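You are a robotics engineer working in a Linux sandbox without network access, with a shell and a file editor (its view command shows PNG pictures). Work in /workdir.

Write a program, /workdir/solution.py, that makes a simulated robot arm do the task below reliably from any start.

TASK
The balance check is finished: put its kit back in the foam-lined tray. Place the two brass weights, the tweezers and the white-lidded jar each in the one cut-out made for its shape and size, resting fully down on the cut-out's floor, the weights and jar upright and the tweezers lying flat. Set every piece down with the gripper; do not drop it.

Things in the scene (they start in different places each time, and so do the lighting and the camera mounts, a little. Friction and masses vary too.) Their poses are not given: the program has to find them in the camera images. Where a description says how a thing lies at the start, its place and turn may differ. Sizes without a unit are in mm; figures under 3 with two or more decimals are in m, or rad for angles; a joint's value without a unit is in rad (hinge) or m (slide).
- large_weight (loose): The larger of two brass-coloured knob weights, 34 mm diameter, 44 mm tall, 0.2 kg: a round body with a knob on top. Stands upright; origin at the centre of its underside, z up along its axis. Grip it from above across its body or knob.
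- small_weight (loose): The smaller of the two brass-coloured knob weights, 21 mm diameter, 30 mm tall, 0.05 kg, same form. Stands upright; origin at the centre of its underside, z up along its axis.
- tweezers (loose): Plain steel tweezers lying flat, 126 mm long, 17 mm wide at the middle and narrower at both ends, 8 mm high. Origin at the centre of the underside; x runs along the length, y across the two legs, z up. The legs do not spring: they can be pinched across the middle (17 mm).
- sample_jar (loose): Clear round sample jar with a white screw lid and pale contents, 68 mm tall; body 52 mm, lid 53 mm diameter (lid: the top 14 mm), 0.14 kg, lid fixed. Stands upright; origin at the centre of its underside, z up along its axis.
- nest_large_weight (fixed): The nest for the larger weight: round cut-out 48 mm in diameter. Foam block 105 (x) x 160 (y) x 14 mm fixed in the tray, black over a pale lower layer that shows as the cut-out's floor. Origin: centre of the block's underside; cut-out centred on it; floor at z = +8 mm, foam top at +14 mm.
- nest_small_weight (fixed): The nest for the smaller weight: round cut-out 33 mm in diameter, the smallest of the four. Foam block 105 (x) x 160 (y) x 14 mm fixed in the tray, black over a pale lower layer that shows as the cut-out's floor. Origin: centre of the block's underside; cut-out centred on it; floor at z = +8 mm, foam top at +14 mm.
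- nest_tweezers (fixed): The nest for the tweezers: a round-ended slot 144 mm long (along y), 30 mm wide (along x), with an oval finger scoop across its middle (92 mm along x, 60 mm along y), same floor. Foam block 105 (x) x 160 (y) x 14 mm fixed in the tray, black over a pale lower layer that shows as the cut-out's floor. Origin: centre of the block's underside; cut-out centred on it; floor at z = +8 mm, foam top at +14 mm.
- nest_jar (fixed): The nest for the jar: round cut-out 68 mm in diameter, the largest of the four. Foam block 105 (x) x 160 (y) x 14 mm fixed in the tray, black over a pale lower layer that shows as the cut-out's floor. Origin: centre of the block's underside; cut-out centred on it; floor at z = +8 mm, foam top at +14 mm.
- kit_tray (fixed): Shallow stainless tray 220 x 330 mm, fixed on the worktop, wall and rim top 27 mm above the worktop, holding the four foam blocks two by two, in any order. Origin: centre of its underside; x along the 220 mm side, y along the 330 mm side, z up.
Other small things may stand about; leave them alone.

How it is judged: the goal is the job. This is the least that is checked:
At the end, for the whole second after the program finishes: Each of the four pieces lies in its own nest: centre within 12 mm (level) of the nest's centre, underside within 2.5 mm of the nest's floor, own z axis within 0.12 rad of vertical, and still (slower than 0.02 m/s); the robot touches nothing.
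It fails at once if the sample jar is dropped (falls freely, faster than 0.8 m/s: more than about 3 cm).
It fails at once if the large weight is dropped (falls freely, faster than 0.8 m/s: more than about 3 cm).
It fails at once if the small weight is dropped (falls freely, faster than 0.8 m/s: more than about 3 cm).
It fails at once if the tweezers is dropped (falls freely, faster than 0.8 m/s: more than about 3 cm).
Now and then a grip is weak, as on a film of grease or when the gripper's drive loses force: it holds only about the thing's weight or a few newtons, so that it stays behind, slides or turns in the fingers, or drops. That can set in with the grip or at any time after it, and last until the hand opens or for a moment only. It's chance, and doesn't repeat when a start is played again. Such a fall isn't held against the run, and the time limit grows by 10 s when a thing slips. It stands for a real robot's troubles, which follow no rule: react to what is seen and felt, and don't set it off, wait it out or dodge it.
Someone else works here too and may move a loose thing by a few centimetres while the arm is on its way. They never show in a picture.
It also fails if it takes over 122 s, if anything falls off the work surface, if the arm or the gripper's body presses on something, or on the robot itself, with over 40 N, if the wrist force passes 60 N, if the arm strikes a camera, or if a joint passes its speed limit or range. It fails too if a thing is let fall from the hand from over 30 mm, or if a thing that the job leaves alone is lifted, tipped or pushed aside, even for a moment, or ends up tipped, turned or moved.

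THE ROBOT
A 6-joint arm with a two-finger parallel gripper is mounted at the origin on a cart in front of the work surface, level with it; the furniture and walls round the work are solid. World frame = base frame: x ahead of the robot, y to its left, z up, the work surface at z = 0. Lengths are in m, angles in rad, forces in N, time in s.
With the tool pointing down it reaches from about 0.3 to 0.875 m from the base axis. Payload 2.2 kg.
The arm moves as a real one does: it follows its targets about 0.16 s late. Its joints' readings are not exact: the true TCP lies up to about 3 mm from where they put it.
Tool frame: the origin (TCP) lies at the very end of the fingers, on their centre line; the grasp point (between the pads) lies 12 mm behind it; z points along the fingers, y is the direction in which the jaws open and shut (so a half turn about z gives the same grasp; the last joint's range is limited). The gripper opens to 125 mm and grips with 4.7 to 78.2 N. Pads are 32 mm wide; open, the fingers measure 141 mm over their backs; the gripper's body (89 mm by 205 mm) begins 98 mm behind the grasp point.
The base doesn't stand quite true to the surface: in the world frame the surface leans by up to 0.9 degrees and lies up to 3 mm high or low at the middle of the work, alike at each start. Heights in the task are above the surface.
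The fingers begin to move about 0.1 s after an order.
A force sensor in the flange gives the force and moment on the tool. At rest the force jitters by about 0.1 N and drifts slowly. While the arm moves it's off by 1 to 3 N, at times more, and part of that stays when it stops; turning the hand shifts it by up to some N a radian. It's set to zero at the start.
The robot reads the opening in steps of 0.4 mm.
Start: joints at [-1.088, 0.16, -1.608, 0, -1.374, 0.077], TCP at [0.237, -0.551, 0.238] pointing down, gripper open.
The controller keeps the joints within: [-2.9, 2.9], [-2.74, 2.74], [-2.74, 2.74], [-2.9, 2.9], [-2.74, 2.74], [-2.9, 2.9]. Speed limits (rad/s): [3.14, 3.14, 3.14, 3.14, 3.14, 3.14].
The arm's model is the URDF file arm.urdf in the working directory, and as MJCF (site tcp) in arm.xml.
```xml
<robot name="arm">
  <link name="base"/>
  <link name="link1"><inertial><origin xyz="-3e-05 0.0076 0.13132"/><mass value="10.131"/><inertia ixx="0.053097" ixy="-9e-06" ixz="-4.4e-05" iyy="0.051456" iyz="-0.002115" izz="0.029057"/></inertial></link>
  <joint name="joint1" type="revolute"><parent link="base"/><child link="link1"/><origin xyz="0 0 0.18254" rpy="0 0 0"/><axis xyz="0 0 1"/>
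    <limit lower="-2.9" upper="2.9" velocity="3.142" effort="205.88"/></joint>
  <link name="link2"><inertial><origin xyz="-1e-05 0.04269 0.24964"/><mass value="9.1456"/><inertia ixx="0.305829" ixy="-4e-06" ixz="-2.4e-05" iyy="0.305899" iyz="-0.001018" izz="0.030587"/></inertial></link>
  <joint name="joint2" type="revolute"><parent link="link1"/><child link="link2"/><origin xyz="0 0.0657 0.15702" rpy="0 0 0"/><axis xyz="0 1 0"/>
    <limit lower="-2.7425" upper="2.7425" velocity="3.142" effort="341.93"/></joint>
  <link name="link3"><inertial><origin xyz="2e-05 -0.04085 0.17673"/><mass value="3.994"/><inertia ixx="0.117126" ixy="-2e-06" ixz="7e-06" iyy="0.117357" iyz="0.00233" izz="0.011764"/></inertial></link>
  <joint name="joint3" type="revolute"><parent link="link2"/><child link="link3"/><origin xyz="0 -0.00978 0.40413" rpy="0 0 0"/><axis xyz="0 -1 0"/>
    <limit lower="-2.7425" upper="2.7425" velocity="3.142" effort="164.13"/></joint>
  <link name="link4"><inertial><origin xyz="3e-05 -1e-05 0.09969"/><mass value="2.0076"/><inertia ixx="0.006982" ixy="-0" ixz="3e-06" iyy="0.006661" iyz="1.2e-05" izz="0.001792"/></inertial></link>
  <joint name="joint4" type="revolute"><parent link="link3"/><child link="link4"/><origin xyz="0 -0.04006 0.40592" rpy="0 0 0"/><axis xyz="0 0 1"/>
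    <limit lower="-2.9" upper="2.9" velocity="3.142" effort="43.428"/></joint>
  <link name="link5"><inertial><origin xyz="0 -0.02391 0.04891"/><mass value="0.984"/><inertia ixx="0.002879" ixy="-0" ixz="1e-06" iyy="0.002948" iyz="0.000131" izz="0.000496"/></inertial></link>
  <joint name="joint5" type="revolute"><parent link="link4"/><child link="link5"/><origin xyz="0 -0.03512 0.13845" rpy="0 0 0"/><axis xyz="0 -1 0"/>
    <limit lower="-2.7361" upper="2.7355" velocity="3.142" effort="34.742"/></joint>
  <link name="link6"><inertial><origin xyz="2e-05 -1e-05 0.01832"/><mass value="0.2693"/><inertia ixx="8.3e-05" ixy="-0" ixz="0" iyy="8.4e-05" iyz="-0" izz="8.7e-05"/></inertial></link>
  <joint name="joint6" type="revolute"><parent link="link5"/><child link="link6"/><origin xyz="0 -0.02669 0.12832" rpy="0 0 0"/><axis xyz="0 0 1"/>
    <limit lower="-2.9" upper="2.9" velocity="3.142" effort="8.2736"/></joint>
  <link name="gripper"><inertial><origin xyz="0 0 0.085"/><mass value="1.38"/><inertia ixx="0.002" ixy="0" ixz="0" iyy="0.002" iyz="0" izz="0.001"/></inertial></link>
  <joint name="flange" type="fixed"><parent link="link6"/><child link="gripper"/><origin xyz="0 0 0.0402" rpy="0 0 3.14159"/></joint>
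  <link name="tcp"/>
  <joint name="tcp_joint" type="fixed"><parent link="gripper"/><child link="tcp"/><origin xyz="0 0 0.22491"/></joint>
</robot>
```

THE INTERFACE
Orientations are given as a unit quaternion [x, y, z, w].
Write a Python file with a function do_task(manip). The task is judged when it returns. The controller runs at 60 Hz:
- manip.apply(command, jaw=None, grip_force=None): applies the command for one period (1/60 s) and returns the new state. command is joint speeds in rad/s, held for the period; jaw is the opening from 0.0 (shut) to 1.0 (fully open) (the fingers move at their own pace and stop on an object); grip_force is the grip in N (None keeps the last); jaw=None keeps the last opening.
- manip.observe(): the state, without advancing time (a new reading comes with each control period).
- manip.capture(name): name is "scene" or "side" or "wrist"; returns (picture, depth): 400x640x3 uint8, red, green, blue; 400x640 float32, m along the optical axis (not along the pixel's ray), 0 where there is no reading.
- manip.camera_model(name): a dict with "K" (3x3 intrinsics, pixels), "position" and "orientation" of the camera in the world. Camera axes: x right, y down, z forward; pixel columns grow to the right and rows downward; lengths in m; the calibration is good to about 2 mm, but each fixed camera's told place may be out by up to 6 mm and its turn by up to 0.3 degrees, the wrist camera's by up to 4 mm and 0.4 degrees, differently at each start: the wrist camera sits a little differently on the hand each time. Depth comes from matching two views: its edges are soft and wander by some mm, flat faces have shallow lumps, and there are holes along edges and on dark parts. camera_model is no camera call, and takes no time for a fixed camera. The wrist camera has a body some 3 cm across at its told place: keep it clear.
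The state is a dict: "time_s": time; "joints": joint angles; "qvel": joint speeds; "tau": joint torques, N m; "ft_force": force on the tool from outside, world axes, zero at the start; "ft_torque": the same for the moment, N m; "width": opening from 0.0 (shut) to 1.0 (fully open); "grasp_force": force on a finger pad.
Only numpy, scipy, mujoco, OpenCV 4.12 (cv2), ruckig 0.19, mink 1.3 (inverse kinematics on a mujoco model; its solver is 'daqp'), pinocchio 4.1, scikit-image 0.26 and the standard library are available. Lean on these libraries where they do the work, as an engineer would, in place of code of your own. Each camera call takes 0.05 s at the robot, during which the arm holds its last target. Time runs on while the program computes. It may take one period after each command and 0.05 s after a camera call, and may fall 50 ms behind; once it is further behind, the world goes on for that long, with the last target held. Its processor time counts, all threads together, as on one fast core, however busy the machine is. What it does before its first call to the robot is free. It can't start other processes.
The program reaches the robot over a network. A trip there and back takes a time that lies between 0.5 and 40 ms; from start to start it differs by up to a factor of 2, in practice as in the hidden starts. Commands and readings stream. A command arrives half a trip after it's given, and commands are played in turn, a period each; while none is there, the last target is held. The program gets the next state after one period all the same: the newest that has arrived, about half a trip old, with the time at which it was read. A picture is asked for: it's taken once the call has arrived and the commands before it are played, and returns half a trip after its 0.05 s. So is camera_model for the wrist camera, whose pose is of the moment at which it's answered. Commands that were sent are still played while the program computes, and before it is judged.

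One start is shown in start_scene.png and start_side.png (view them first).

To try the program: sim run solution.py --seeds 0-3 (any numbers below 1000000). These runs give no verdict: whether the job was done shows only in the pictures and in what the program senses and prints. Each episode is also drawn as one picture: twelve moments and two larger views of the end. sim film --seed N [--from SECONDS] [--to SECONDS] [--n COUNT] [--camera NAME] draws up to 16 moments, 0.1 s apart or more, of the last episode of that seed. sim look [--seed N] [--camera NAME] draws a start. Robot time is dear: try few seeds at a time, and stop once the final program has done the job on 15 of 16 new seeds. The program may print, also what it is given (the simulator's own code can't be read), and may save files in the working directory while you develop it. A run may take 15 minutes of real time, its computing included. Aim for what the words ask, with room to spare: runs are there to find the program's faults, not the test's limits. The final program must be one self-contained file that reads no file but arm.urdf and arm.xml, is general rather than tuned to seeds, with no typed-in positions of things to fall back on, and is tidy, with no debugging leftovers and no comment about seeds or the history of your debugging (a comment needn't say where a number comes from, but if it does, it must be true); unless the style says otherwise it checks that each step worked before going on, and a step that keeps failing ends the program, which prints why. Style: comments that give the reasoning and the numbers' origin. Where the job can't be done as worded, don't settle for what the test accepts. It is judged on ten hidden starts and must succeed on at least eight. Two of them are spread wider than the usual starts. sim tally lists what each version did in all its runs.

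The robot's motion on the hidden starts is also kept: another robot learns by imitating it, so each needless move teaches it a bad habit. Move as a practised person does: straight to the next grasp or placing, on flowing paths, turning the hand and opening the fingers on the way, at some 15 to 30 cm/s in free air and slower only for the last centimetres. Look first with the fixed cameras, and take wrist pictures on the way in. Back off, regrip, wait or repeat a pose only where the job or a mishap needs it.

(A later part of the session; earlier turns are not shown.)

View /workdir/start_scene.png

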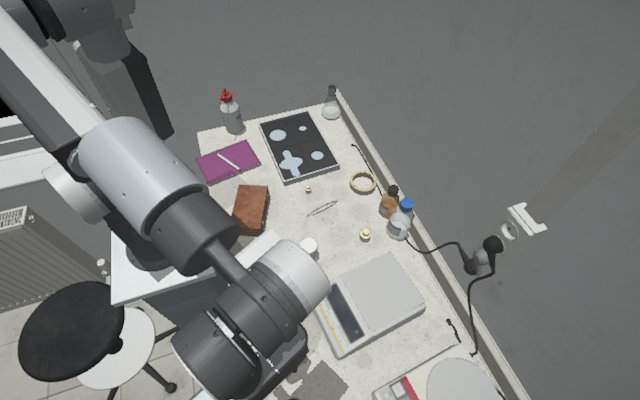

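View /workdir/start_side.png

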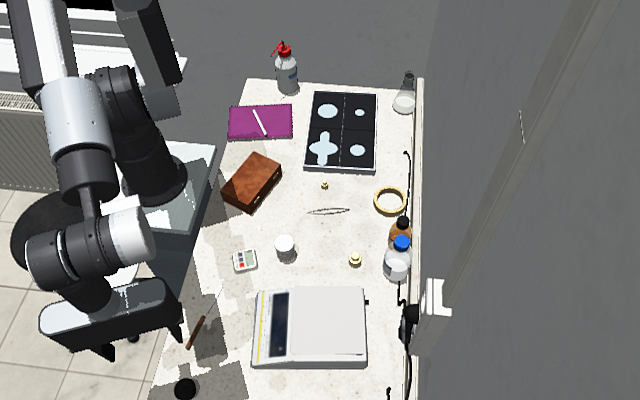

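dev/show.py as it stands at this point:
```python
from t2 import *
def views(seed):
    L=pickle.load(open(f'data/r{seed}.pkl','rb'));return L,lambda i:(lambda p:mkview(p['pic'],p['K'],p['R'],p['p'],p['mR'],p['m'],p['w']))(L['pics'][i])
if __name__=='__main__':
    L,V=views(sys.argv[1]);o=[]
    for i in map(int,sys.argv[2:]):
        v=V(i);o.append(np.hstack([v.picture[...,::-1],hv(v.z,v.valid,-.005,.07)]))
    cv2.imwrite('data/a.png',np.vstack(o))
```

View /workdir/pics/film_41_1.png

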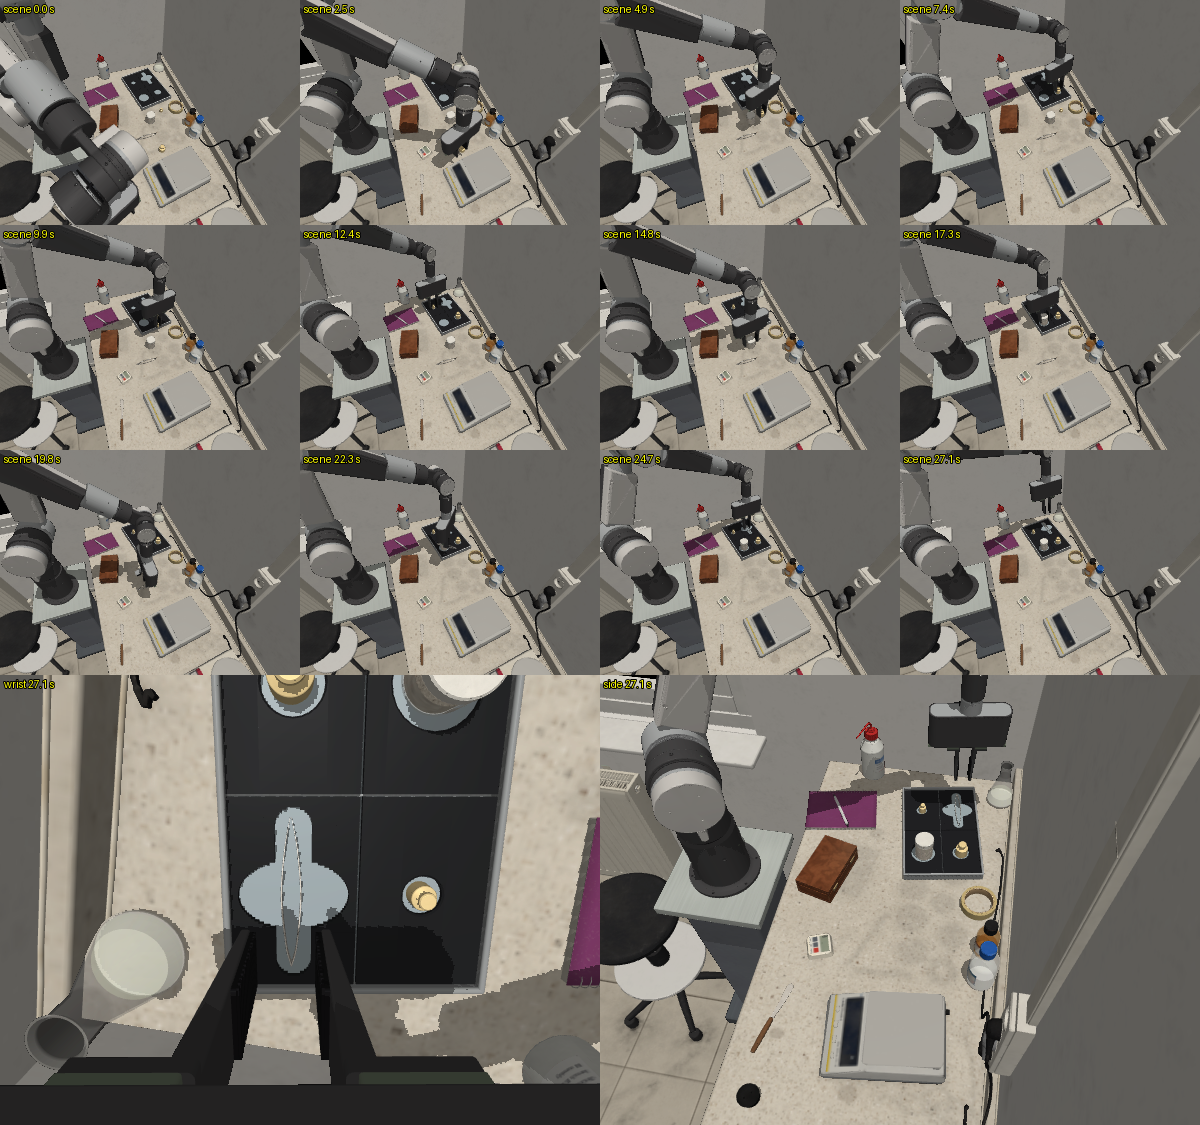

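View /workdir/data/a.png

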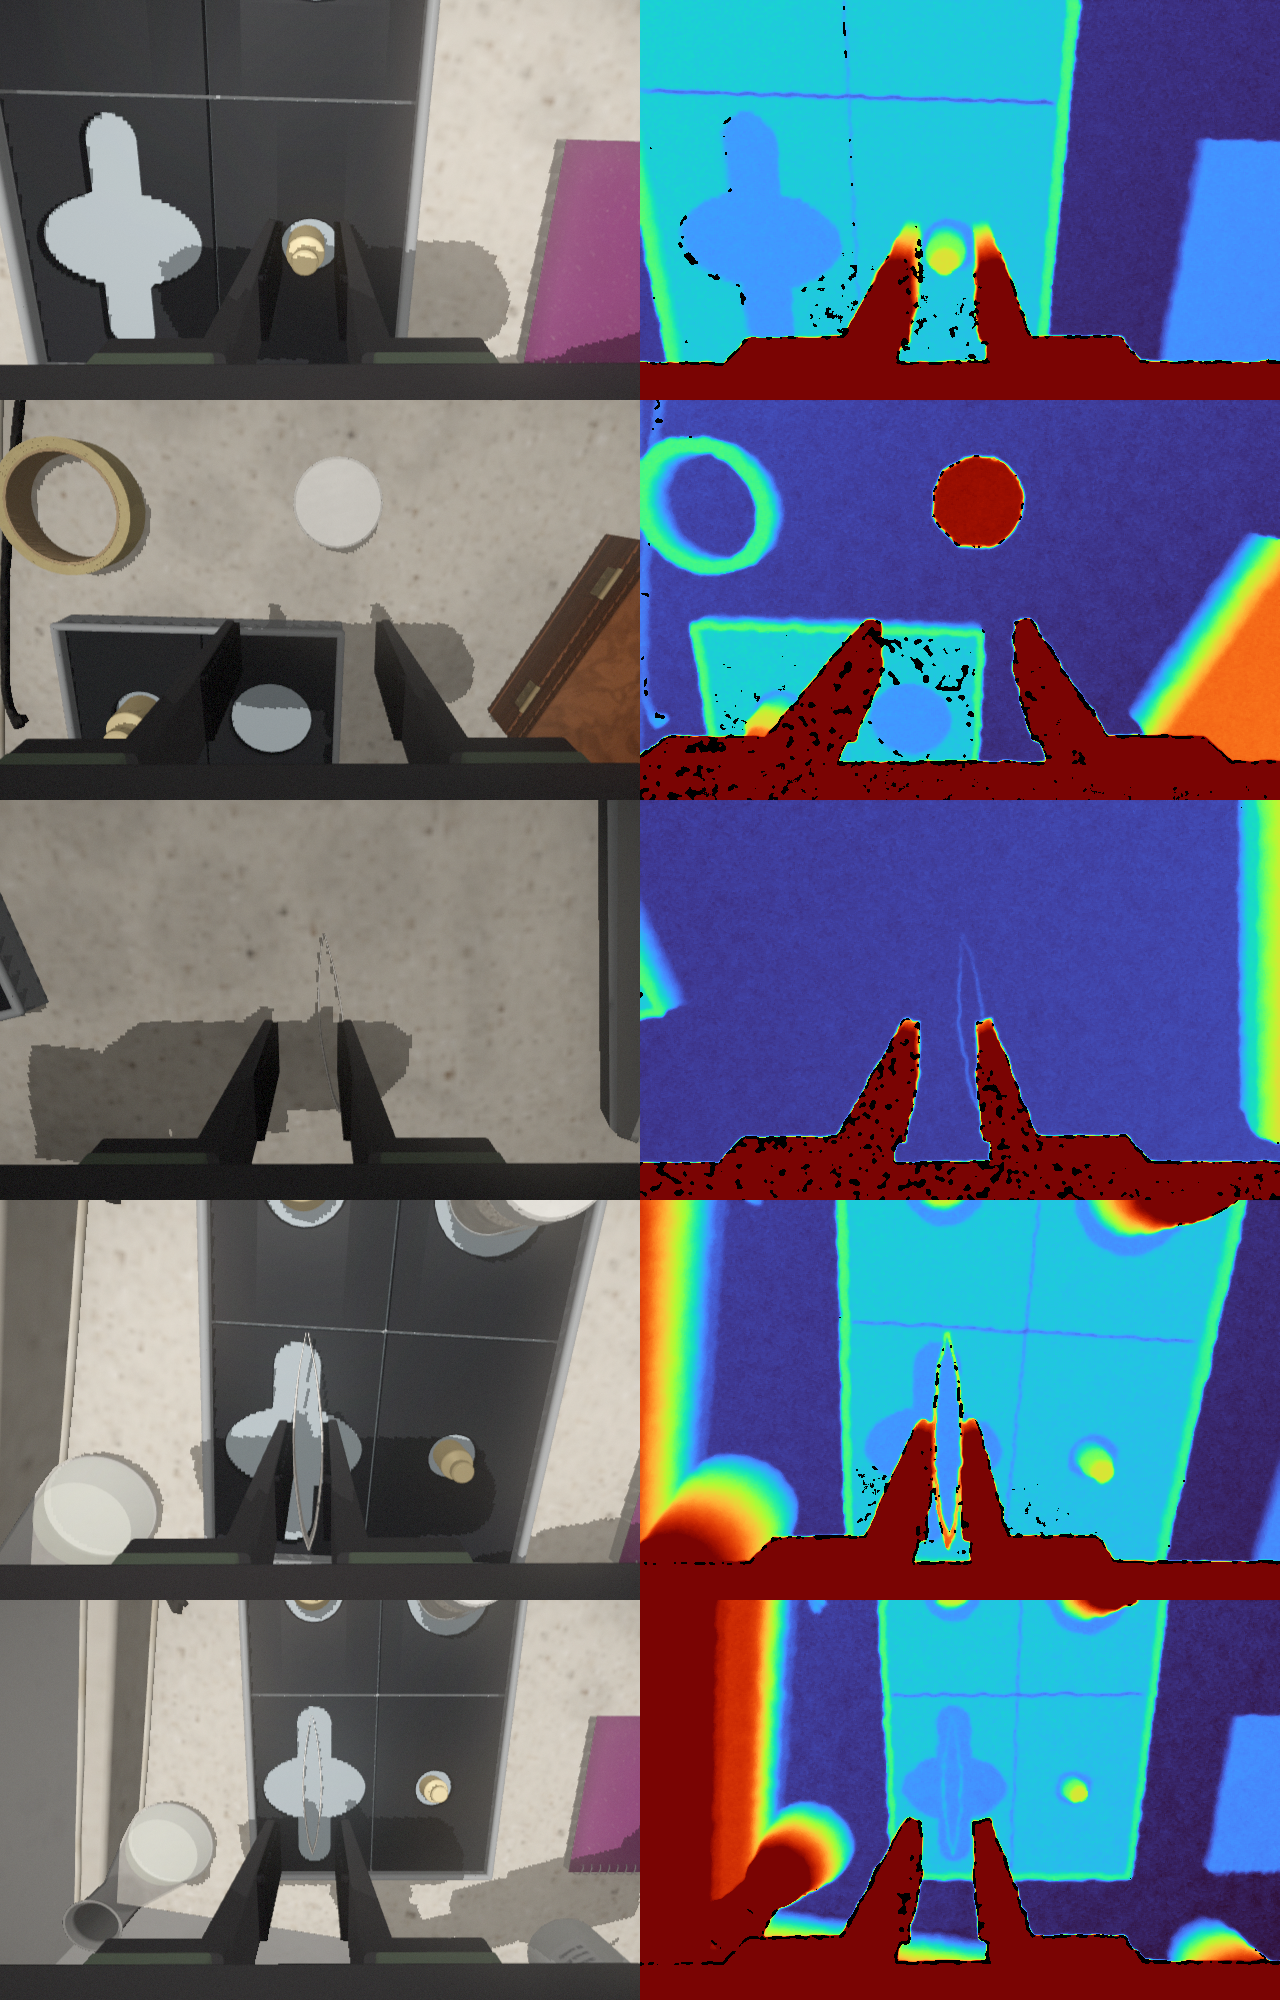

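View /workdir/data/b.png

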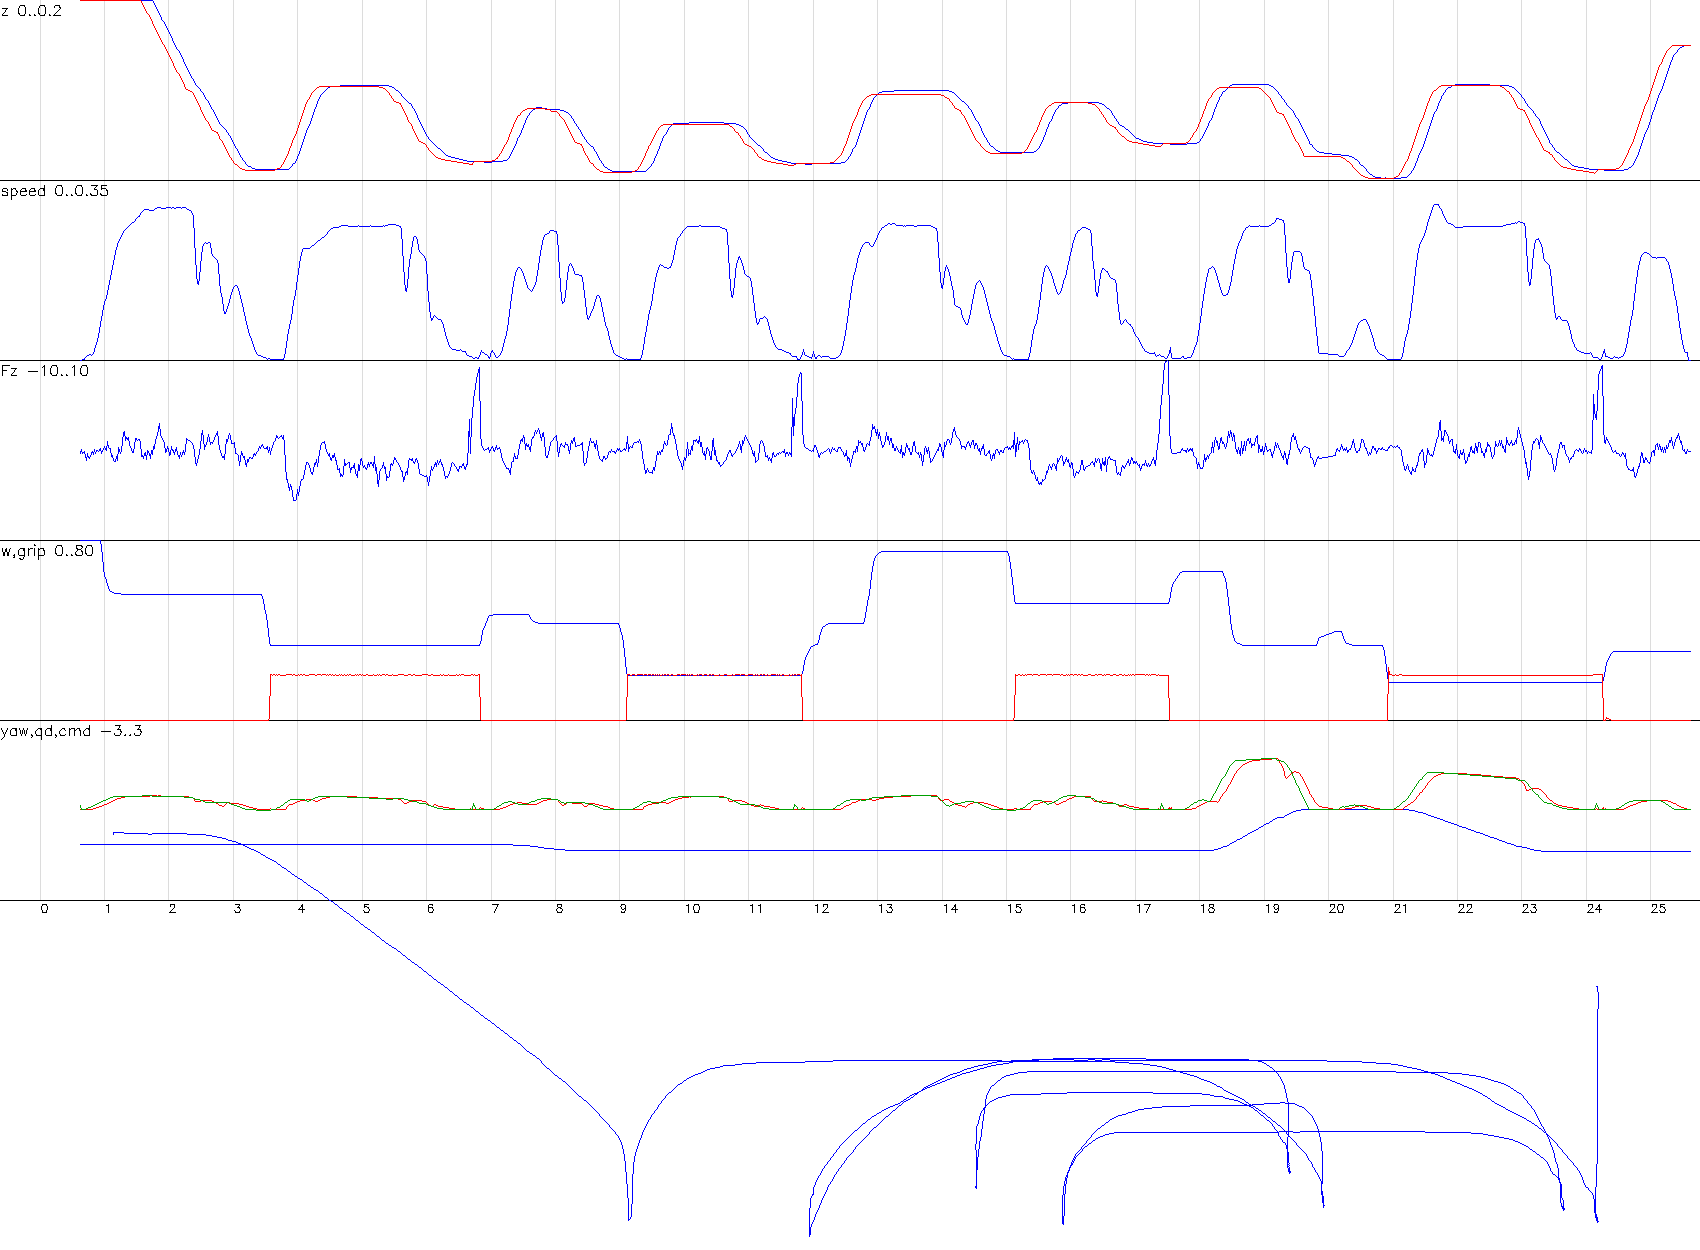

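```bash
cd /workdir; cat > dev/t4.py <<'E'
from show import *
J=S.Job(M(35),S.make_pieces());J.survey();P=J.pieces[3];print(P.pose)
H=J.bench.heights(None);np.set_printoptions(linewidth=250)
xs=np.arange(.66,.805,.01);print('     ',(xs*1000).round().astype(int))
for y in np.arange(-.02,-.32,-.01):print('%.2f'%y,(H[J.bench.cells(np.c_[xs,xs*0+y])]*1000).astype(int))
along=np.arctan2(P.pose.axis[1],P.pose.axis[0])
for y in (along,along-np.pi):
  for pi in (0,.25,-.25,.45,-.45,.65,-.65,.8,-.8):
    g=J.grasp_pose(P,y,pi);print(round(y,2),pi,J.bench.clearance(g[None],J.arm.body_outline(),P))
for k in range(36):
    J=S.Job(M(k),S.make_pieces());J.survey();print(k,[tuple((p.pose.base[:2]*1000).round().astype(int).tolist()) for p in J.pieces],np.degrees(np.arctan2(*J.pieces[3].pose.axis[1::-1])).round(),(J.tray.centre*1000).round())
E
python dev/t4.py
```

```text
Pose(base=array([ 0.6605, -0.178 ,  0.    ]), axis=array([-0.10452846,  0.9945219 ,  0.        ]))
      [660 670 680 690 700 710 720 730 740 750 760 770 780 790 800]
-0.02 [  0  17  13   0   0   0   0   0  12  20  21  52  60 225 449]
-0.03 [  0  20  16  16   0  12  14  15  17  20  12  12  60 229 449]
-0.04 [  0   0  18  18  19  19  19  19  19  19   0  12  60 416 296]
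-0.05 [  0   0   0  17  19  19  18  18  17   0   0  23  60 421 324]
-0.06 [  0   0   0   0  17  17  17  16   0   0   0  31  61 424 394]
-0.07 [  0   0   0   0   0   0   0   0   0   0   0   0  61 161 401]
-0.08 [  0   0   0   0   0   0   0   0   0   0   0   0  56 131 414]
-0.09 [  0   0   0   0   0   0   0   0   0   0   0   0  56  98 428]
-0.10 [  0   0   0   0   0   0   0   0   0   0   0   0  57  80 443]
-0.11 [  0   0   0   0   0   0   0   0   0   0   0   0  58  80 444]
-0.12 [  0   0   0   0   0   0   0   0   0   0   0   0  66 190 417]
-0.13 [  8   0   0   0   0   0   0 120 127 126  92  83  69 215 448]
-0.14 [  8   0   0   0   0   0  93 125 129 125  95  81  67 215 449]
-0.15 [  8   0   0   0   0  82  93 103 132 129   0   0  62  67 448]
-0.16 [  8   8   0   0   0  37  88  97 103 101   0   0  62  67 359]
-0.17 [  8   8   0   0   0   0  37  85  90  91   0   0  65  69 359]
-0.18 [  8   8   0   0   0   0   0   0  82   0   0   0  69  72 389]
-0.19 [  8   8   0   0   0   0   0   0   0   0   0   0  72  72 391]
-0.20 [  8   8   0   0   0   0   0 146 160   0   0   0  73  73 395]
-0.21 [  8   8   0   0   0 116 134 163 164 160   0 106  73 425 449]
-0.22 [  8   8   0   0  71 116 141 166 166 163 127 106  68  76 448]
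-0.23 [  8   8   0   0   0 114 162 164 166 163 114  65  65 432 449]
-0.24 [  0   8   0   0   0 106 120 161 162 161  97  61  65 431 448]
-0.25 [  0   0   0   0   0  57 113 120 122 118  54  54  63 429 439]
-0.26 [  0   0   0   0   0   0  19 102 104 103   0  50  63  69 439]
-0.27 [  0   0   0   0   0   0   0   0   0   0   0  50  63  69 441]
-0.28 [  0   0   0   0   0   0   0   0   0   0  10  54  63  69 442]
-0.29 [  0   0   0   0   0   0   0   0   0  14  13  58  63 284 444]
-0.30 [  0   0   0   0   0   0   0   0   0  17  18  58  64 278 444]
-0.31 [  0   0   0   0   0   0   0   0   0  19   0  54  63 256 416]
1.68 0 [-0.0134845]
1.68 0.25 [-0.0084845]
1.68 -0.25 [-0.0224845]
1.68 0.45 [-0.0084845]
1.68 -0.45 [-0.019469]
1.68 0.65 [-0.0075]
1.68 -0.65 [-0.0224845]
1.68 0.8 [-0.0075]
1.68 -0.8 [-0.0224845]
-1.47 0 [-0.0134845]
-1.47 0.25 [-0.0224845]
-1.47 -0.25 [-0.0084845]
-1.47 0.45 [-0.019469]
-1.47 -0.45 [-0.0084845]
-1.47 0.65 [-0.0224845]
-1.47 -0.65 [-0.0075]
-1.47 0.8 [-0.0224845]
-1.47 -0.8 [-0.0075]
0 [(476, -237), (650, -55), (440, -115), (542, -58)] 52.0 [530. 217.   0.]
1 [(529, -257), (617, 4), (535, -52), (475, -144)] 0.0 [585. 229.   0.]
2 [(517, -142), (672, -93), (536, -69), (560, 6)] 172.0 [542. 245.   0.]
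3 [(439, -157), (459, -220), (539, 15), (580, -188)] 116.0 [554. 253.   0.]
4 [(602, -262), (540, 10), (538, -188), (556, -86)] 32.0 [531. 218.   0.]
5 [(555, 24), (636, -167), (533, -179), (473, -90)] 12.0 [531. 253.   0.]
6 [(518, -159), (419, -119), (532, 18), (616, -84)] 132.0 [563. 258.   0.]
7 [(542, -156), (576, -101), (464, -184), (364, -224)] 148.0 [523. 148.   0.]
8 [(550, -41), (394, -273), (586, -173), (524, -150)] 96.0 [562. 223.   0.]
9 [(476, -252), (610, -243), (512, 1), (456, -124)] 176.0 [567. 233.   0.]
10 [(429, -40), (497, -132), (561, -5), (428, -246)] 140.0 [536. 250.   0.]
11 [(518, -268), (336, -312), (630, -171), (524, -36)] 60.0 [530. 226.   0.]
12 [(587, -71), (408, -247), (499, -93), (438, 30)] 176.0 [529. 245.   0.]
13 [(429, -260), (609, -136), (417, -112), (576, -214)] 136.0 [557. 243.   0.]
14 [(511, -119), (386, -240), (631, -100), (426, 0)] 168.0 [559. 226.   0.]
15 [(553, -217), (539, 4), (557, -129), (482, -144)] 104.0 [537. 252.   0.]
16 [(642, -211), (445, -118), (480, -241), (552, -92)] 88.0 [537. 180.   0.]
17 [(534, -237), (621, 12), (522, -100), (330, -278)] 128.0 [542. 274.   0.]
18 [(458, -163), (621, -146), (399, -236), (562, -48)] 176.0 [541. 201.   0.]
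19 [(535, -265), (521, 37), (451, -59), (608, -206)] 132.0 [544. 244.   0.]
20 [(596, -174), (470, -128), (485, -268), (364, -248)] 84.0 [559. 273.   0.]
21 [(404, -116), (609, -113), (547, -30), (606, -258)] 4.0 [539. 237.   0.]
22 [(651, -128), (446, -252), (436, -119), (592, -234)] 156.0 [528. 243.   0.]
23 [(592, -138), (455, -39), (501, -199), (384, -246)] 148.0 [543. 217.   0.]
24 [(517, -274), (643, -121), (492, -136), (414, -270)] 160.0 [559. 232.   0.]
25 [(503, -180), (527, 1), (404, -125), (475, -108)] 60.0 [532. 227.   0.]
26 [(525, -59), (429, 49), (459, -118), (482, -200)] 32.0 [530. 267.   0.]
27 [(486, -215), (569, 37), (630, -117), (412, -166)] 20.0 [552. 267.   0.]
28 [(650, -155), (408, -120), (457, -40), (576, -84)] 68.0 [556. 211.   0.]
29 [(497, -270), (502, -162), (555, -101), (444, -144)] 88.0 [531. 142.   0.]
30 [(461, -59), (518, -222), (556, -79), (410, -116)] 124.0 [554. 262.   0.]
31 [(532, -260), (552, -123), (425, -195), (546, -24)] 172.0 [533. 246.   0.]
32 [(631, -147), (389, -185), (531, -136), (438, -26)] 176.0 [544. 248.   0.]
33 [(510, -58), (561, -196), (489, -220), (426, 24)] 148.0 [531. 248.   0.]
34 [(337, -263), (532, -194), (459, -128), (556, -108)] 112.0 [575. 252.   0.]
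35 [(429, -248), (522, -203), (511, -63), (660, -178)] 96.0 [582. 224.   0.]
```

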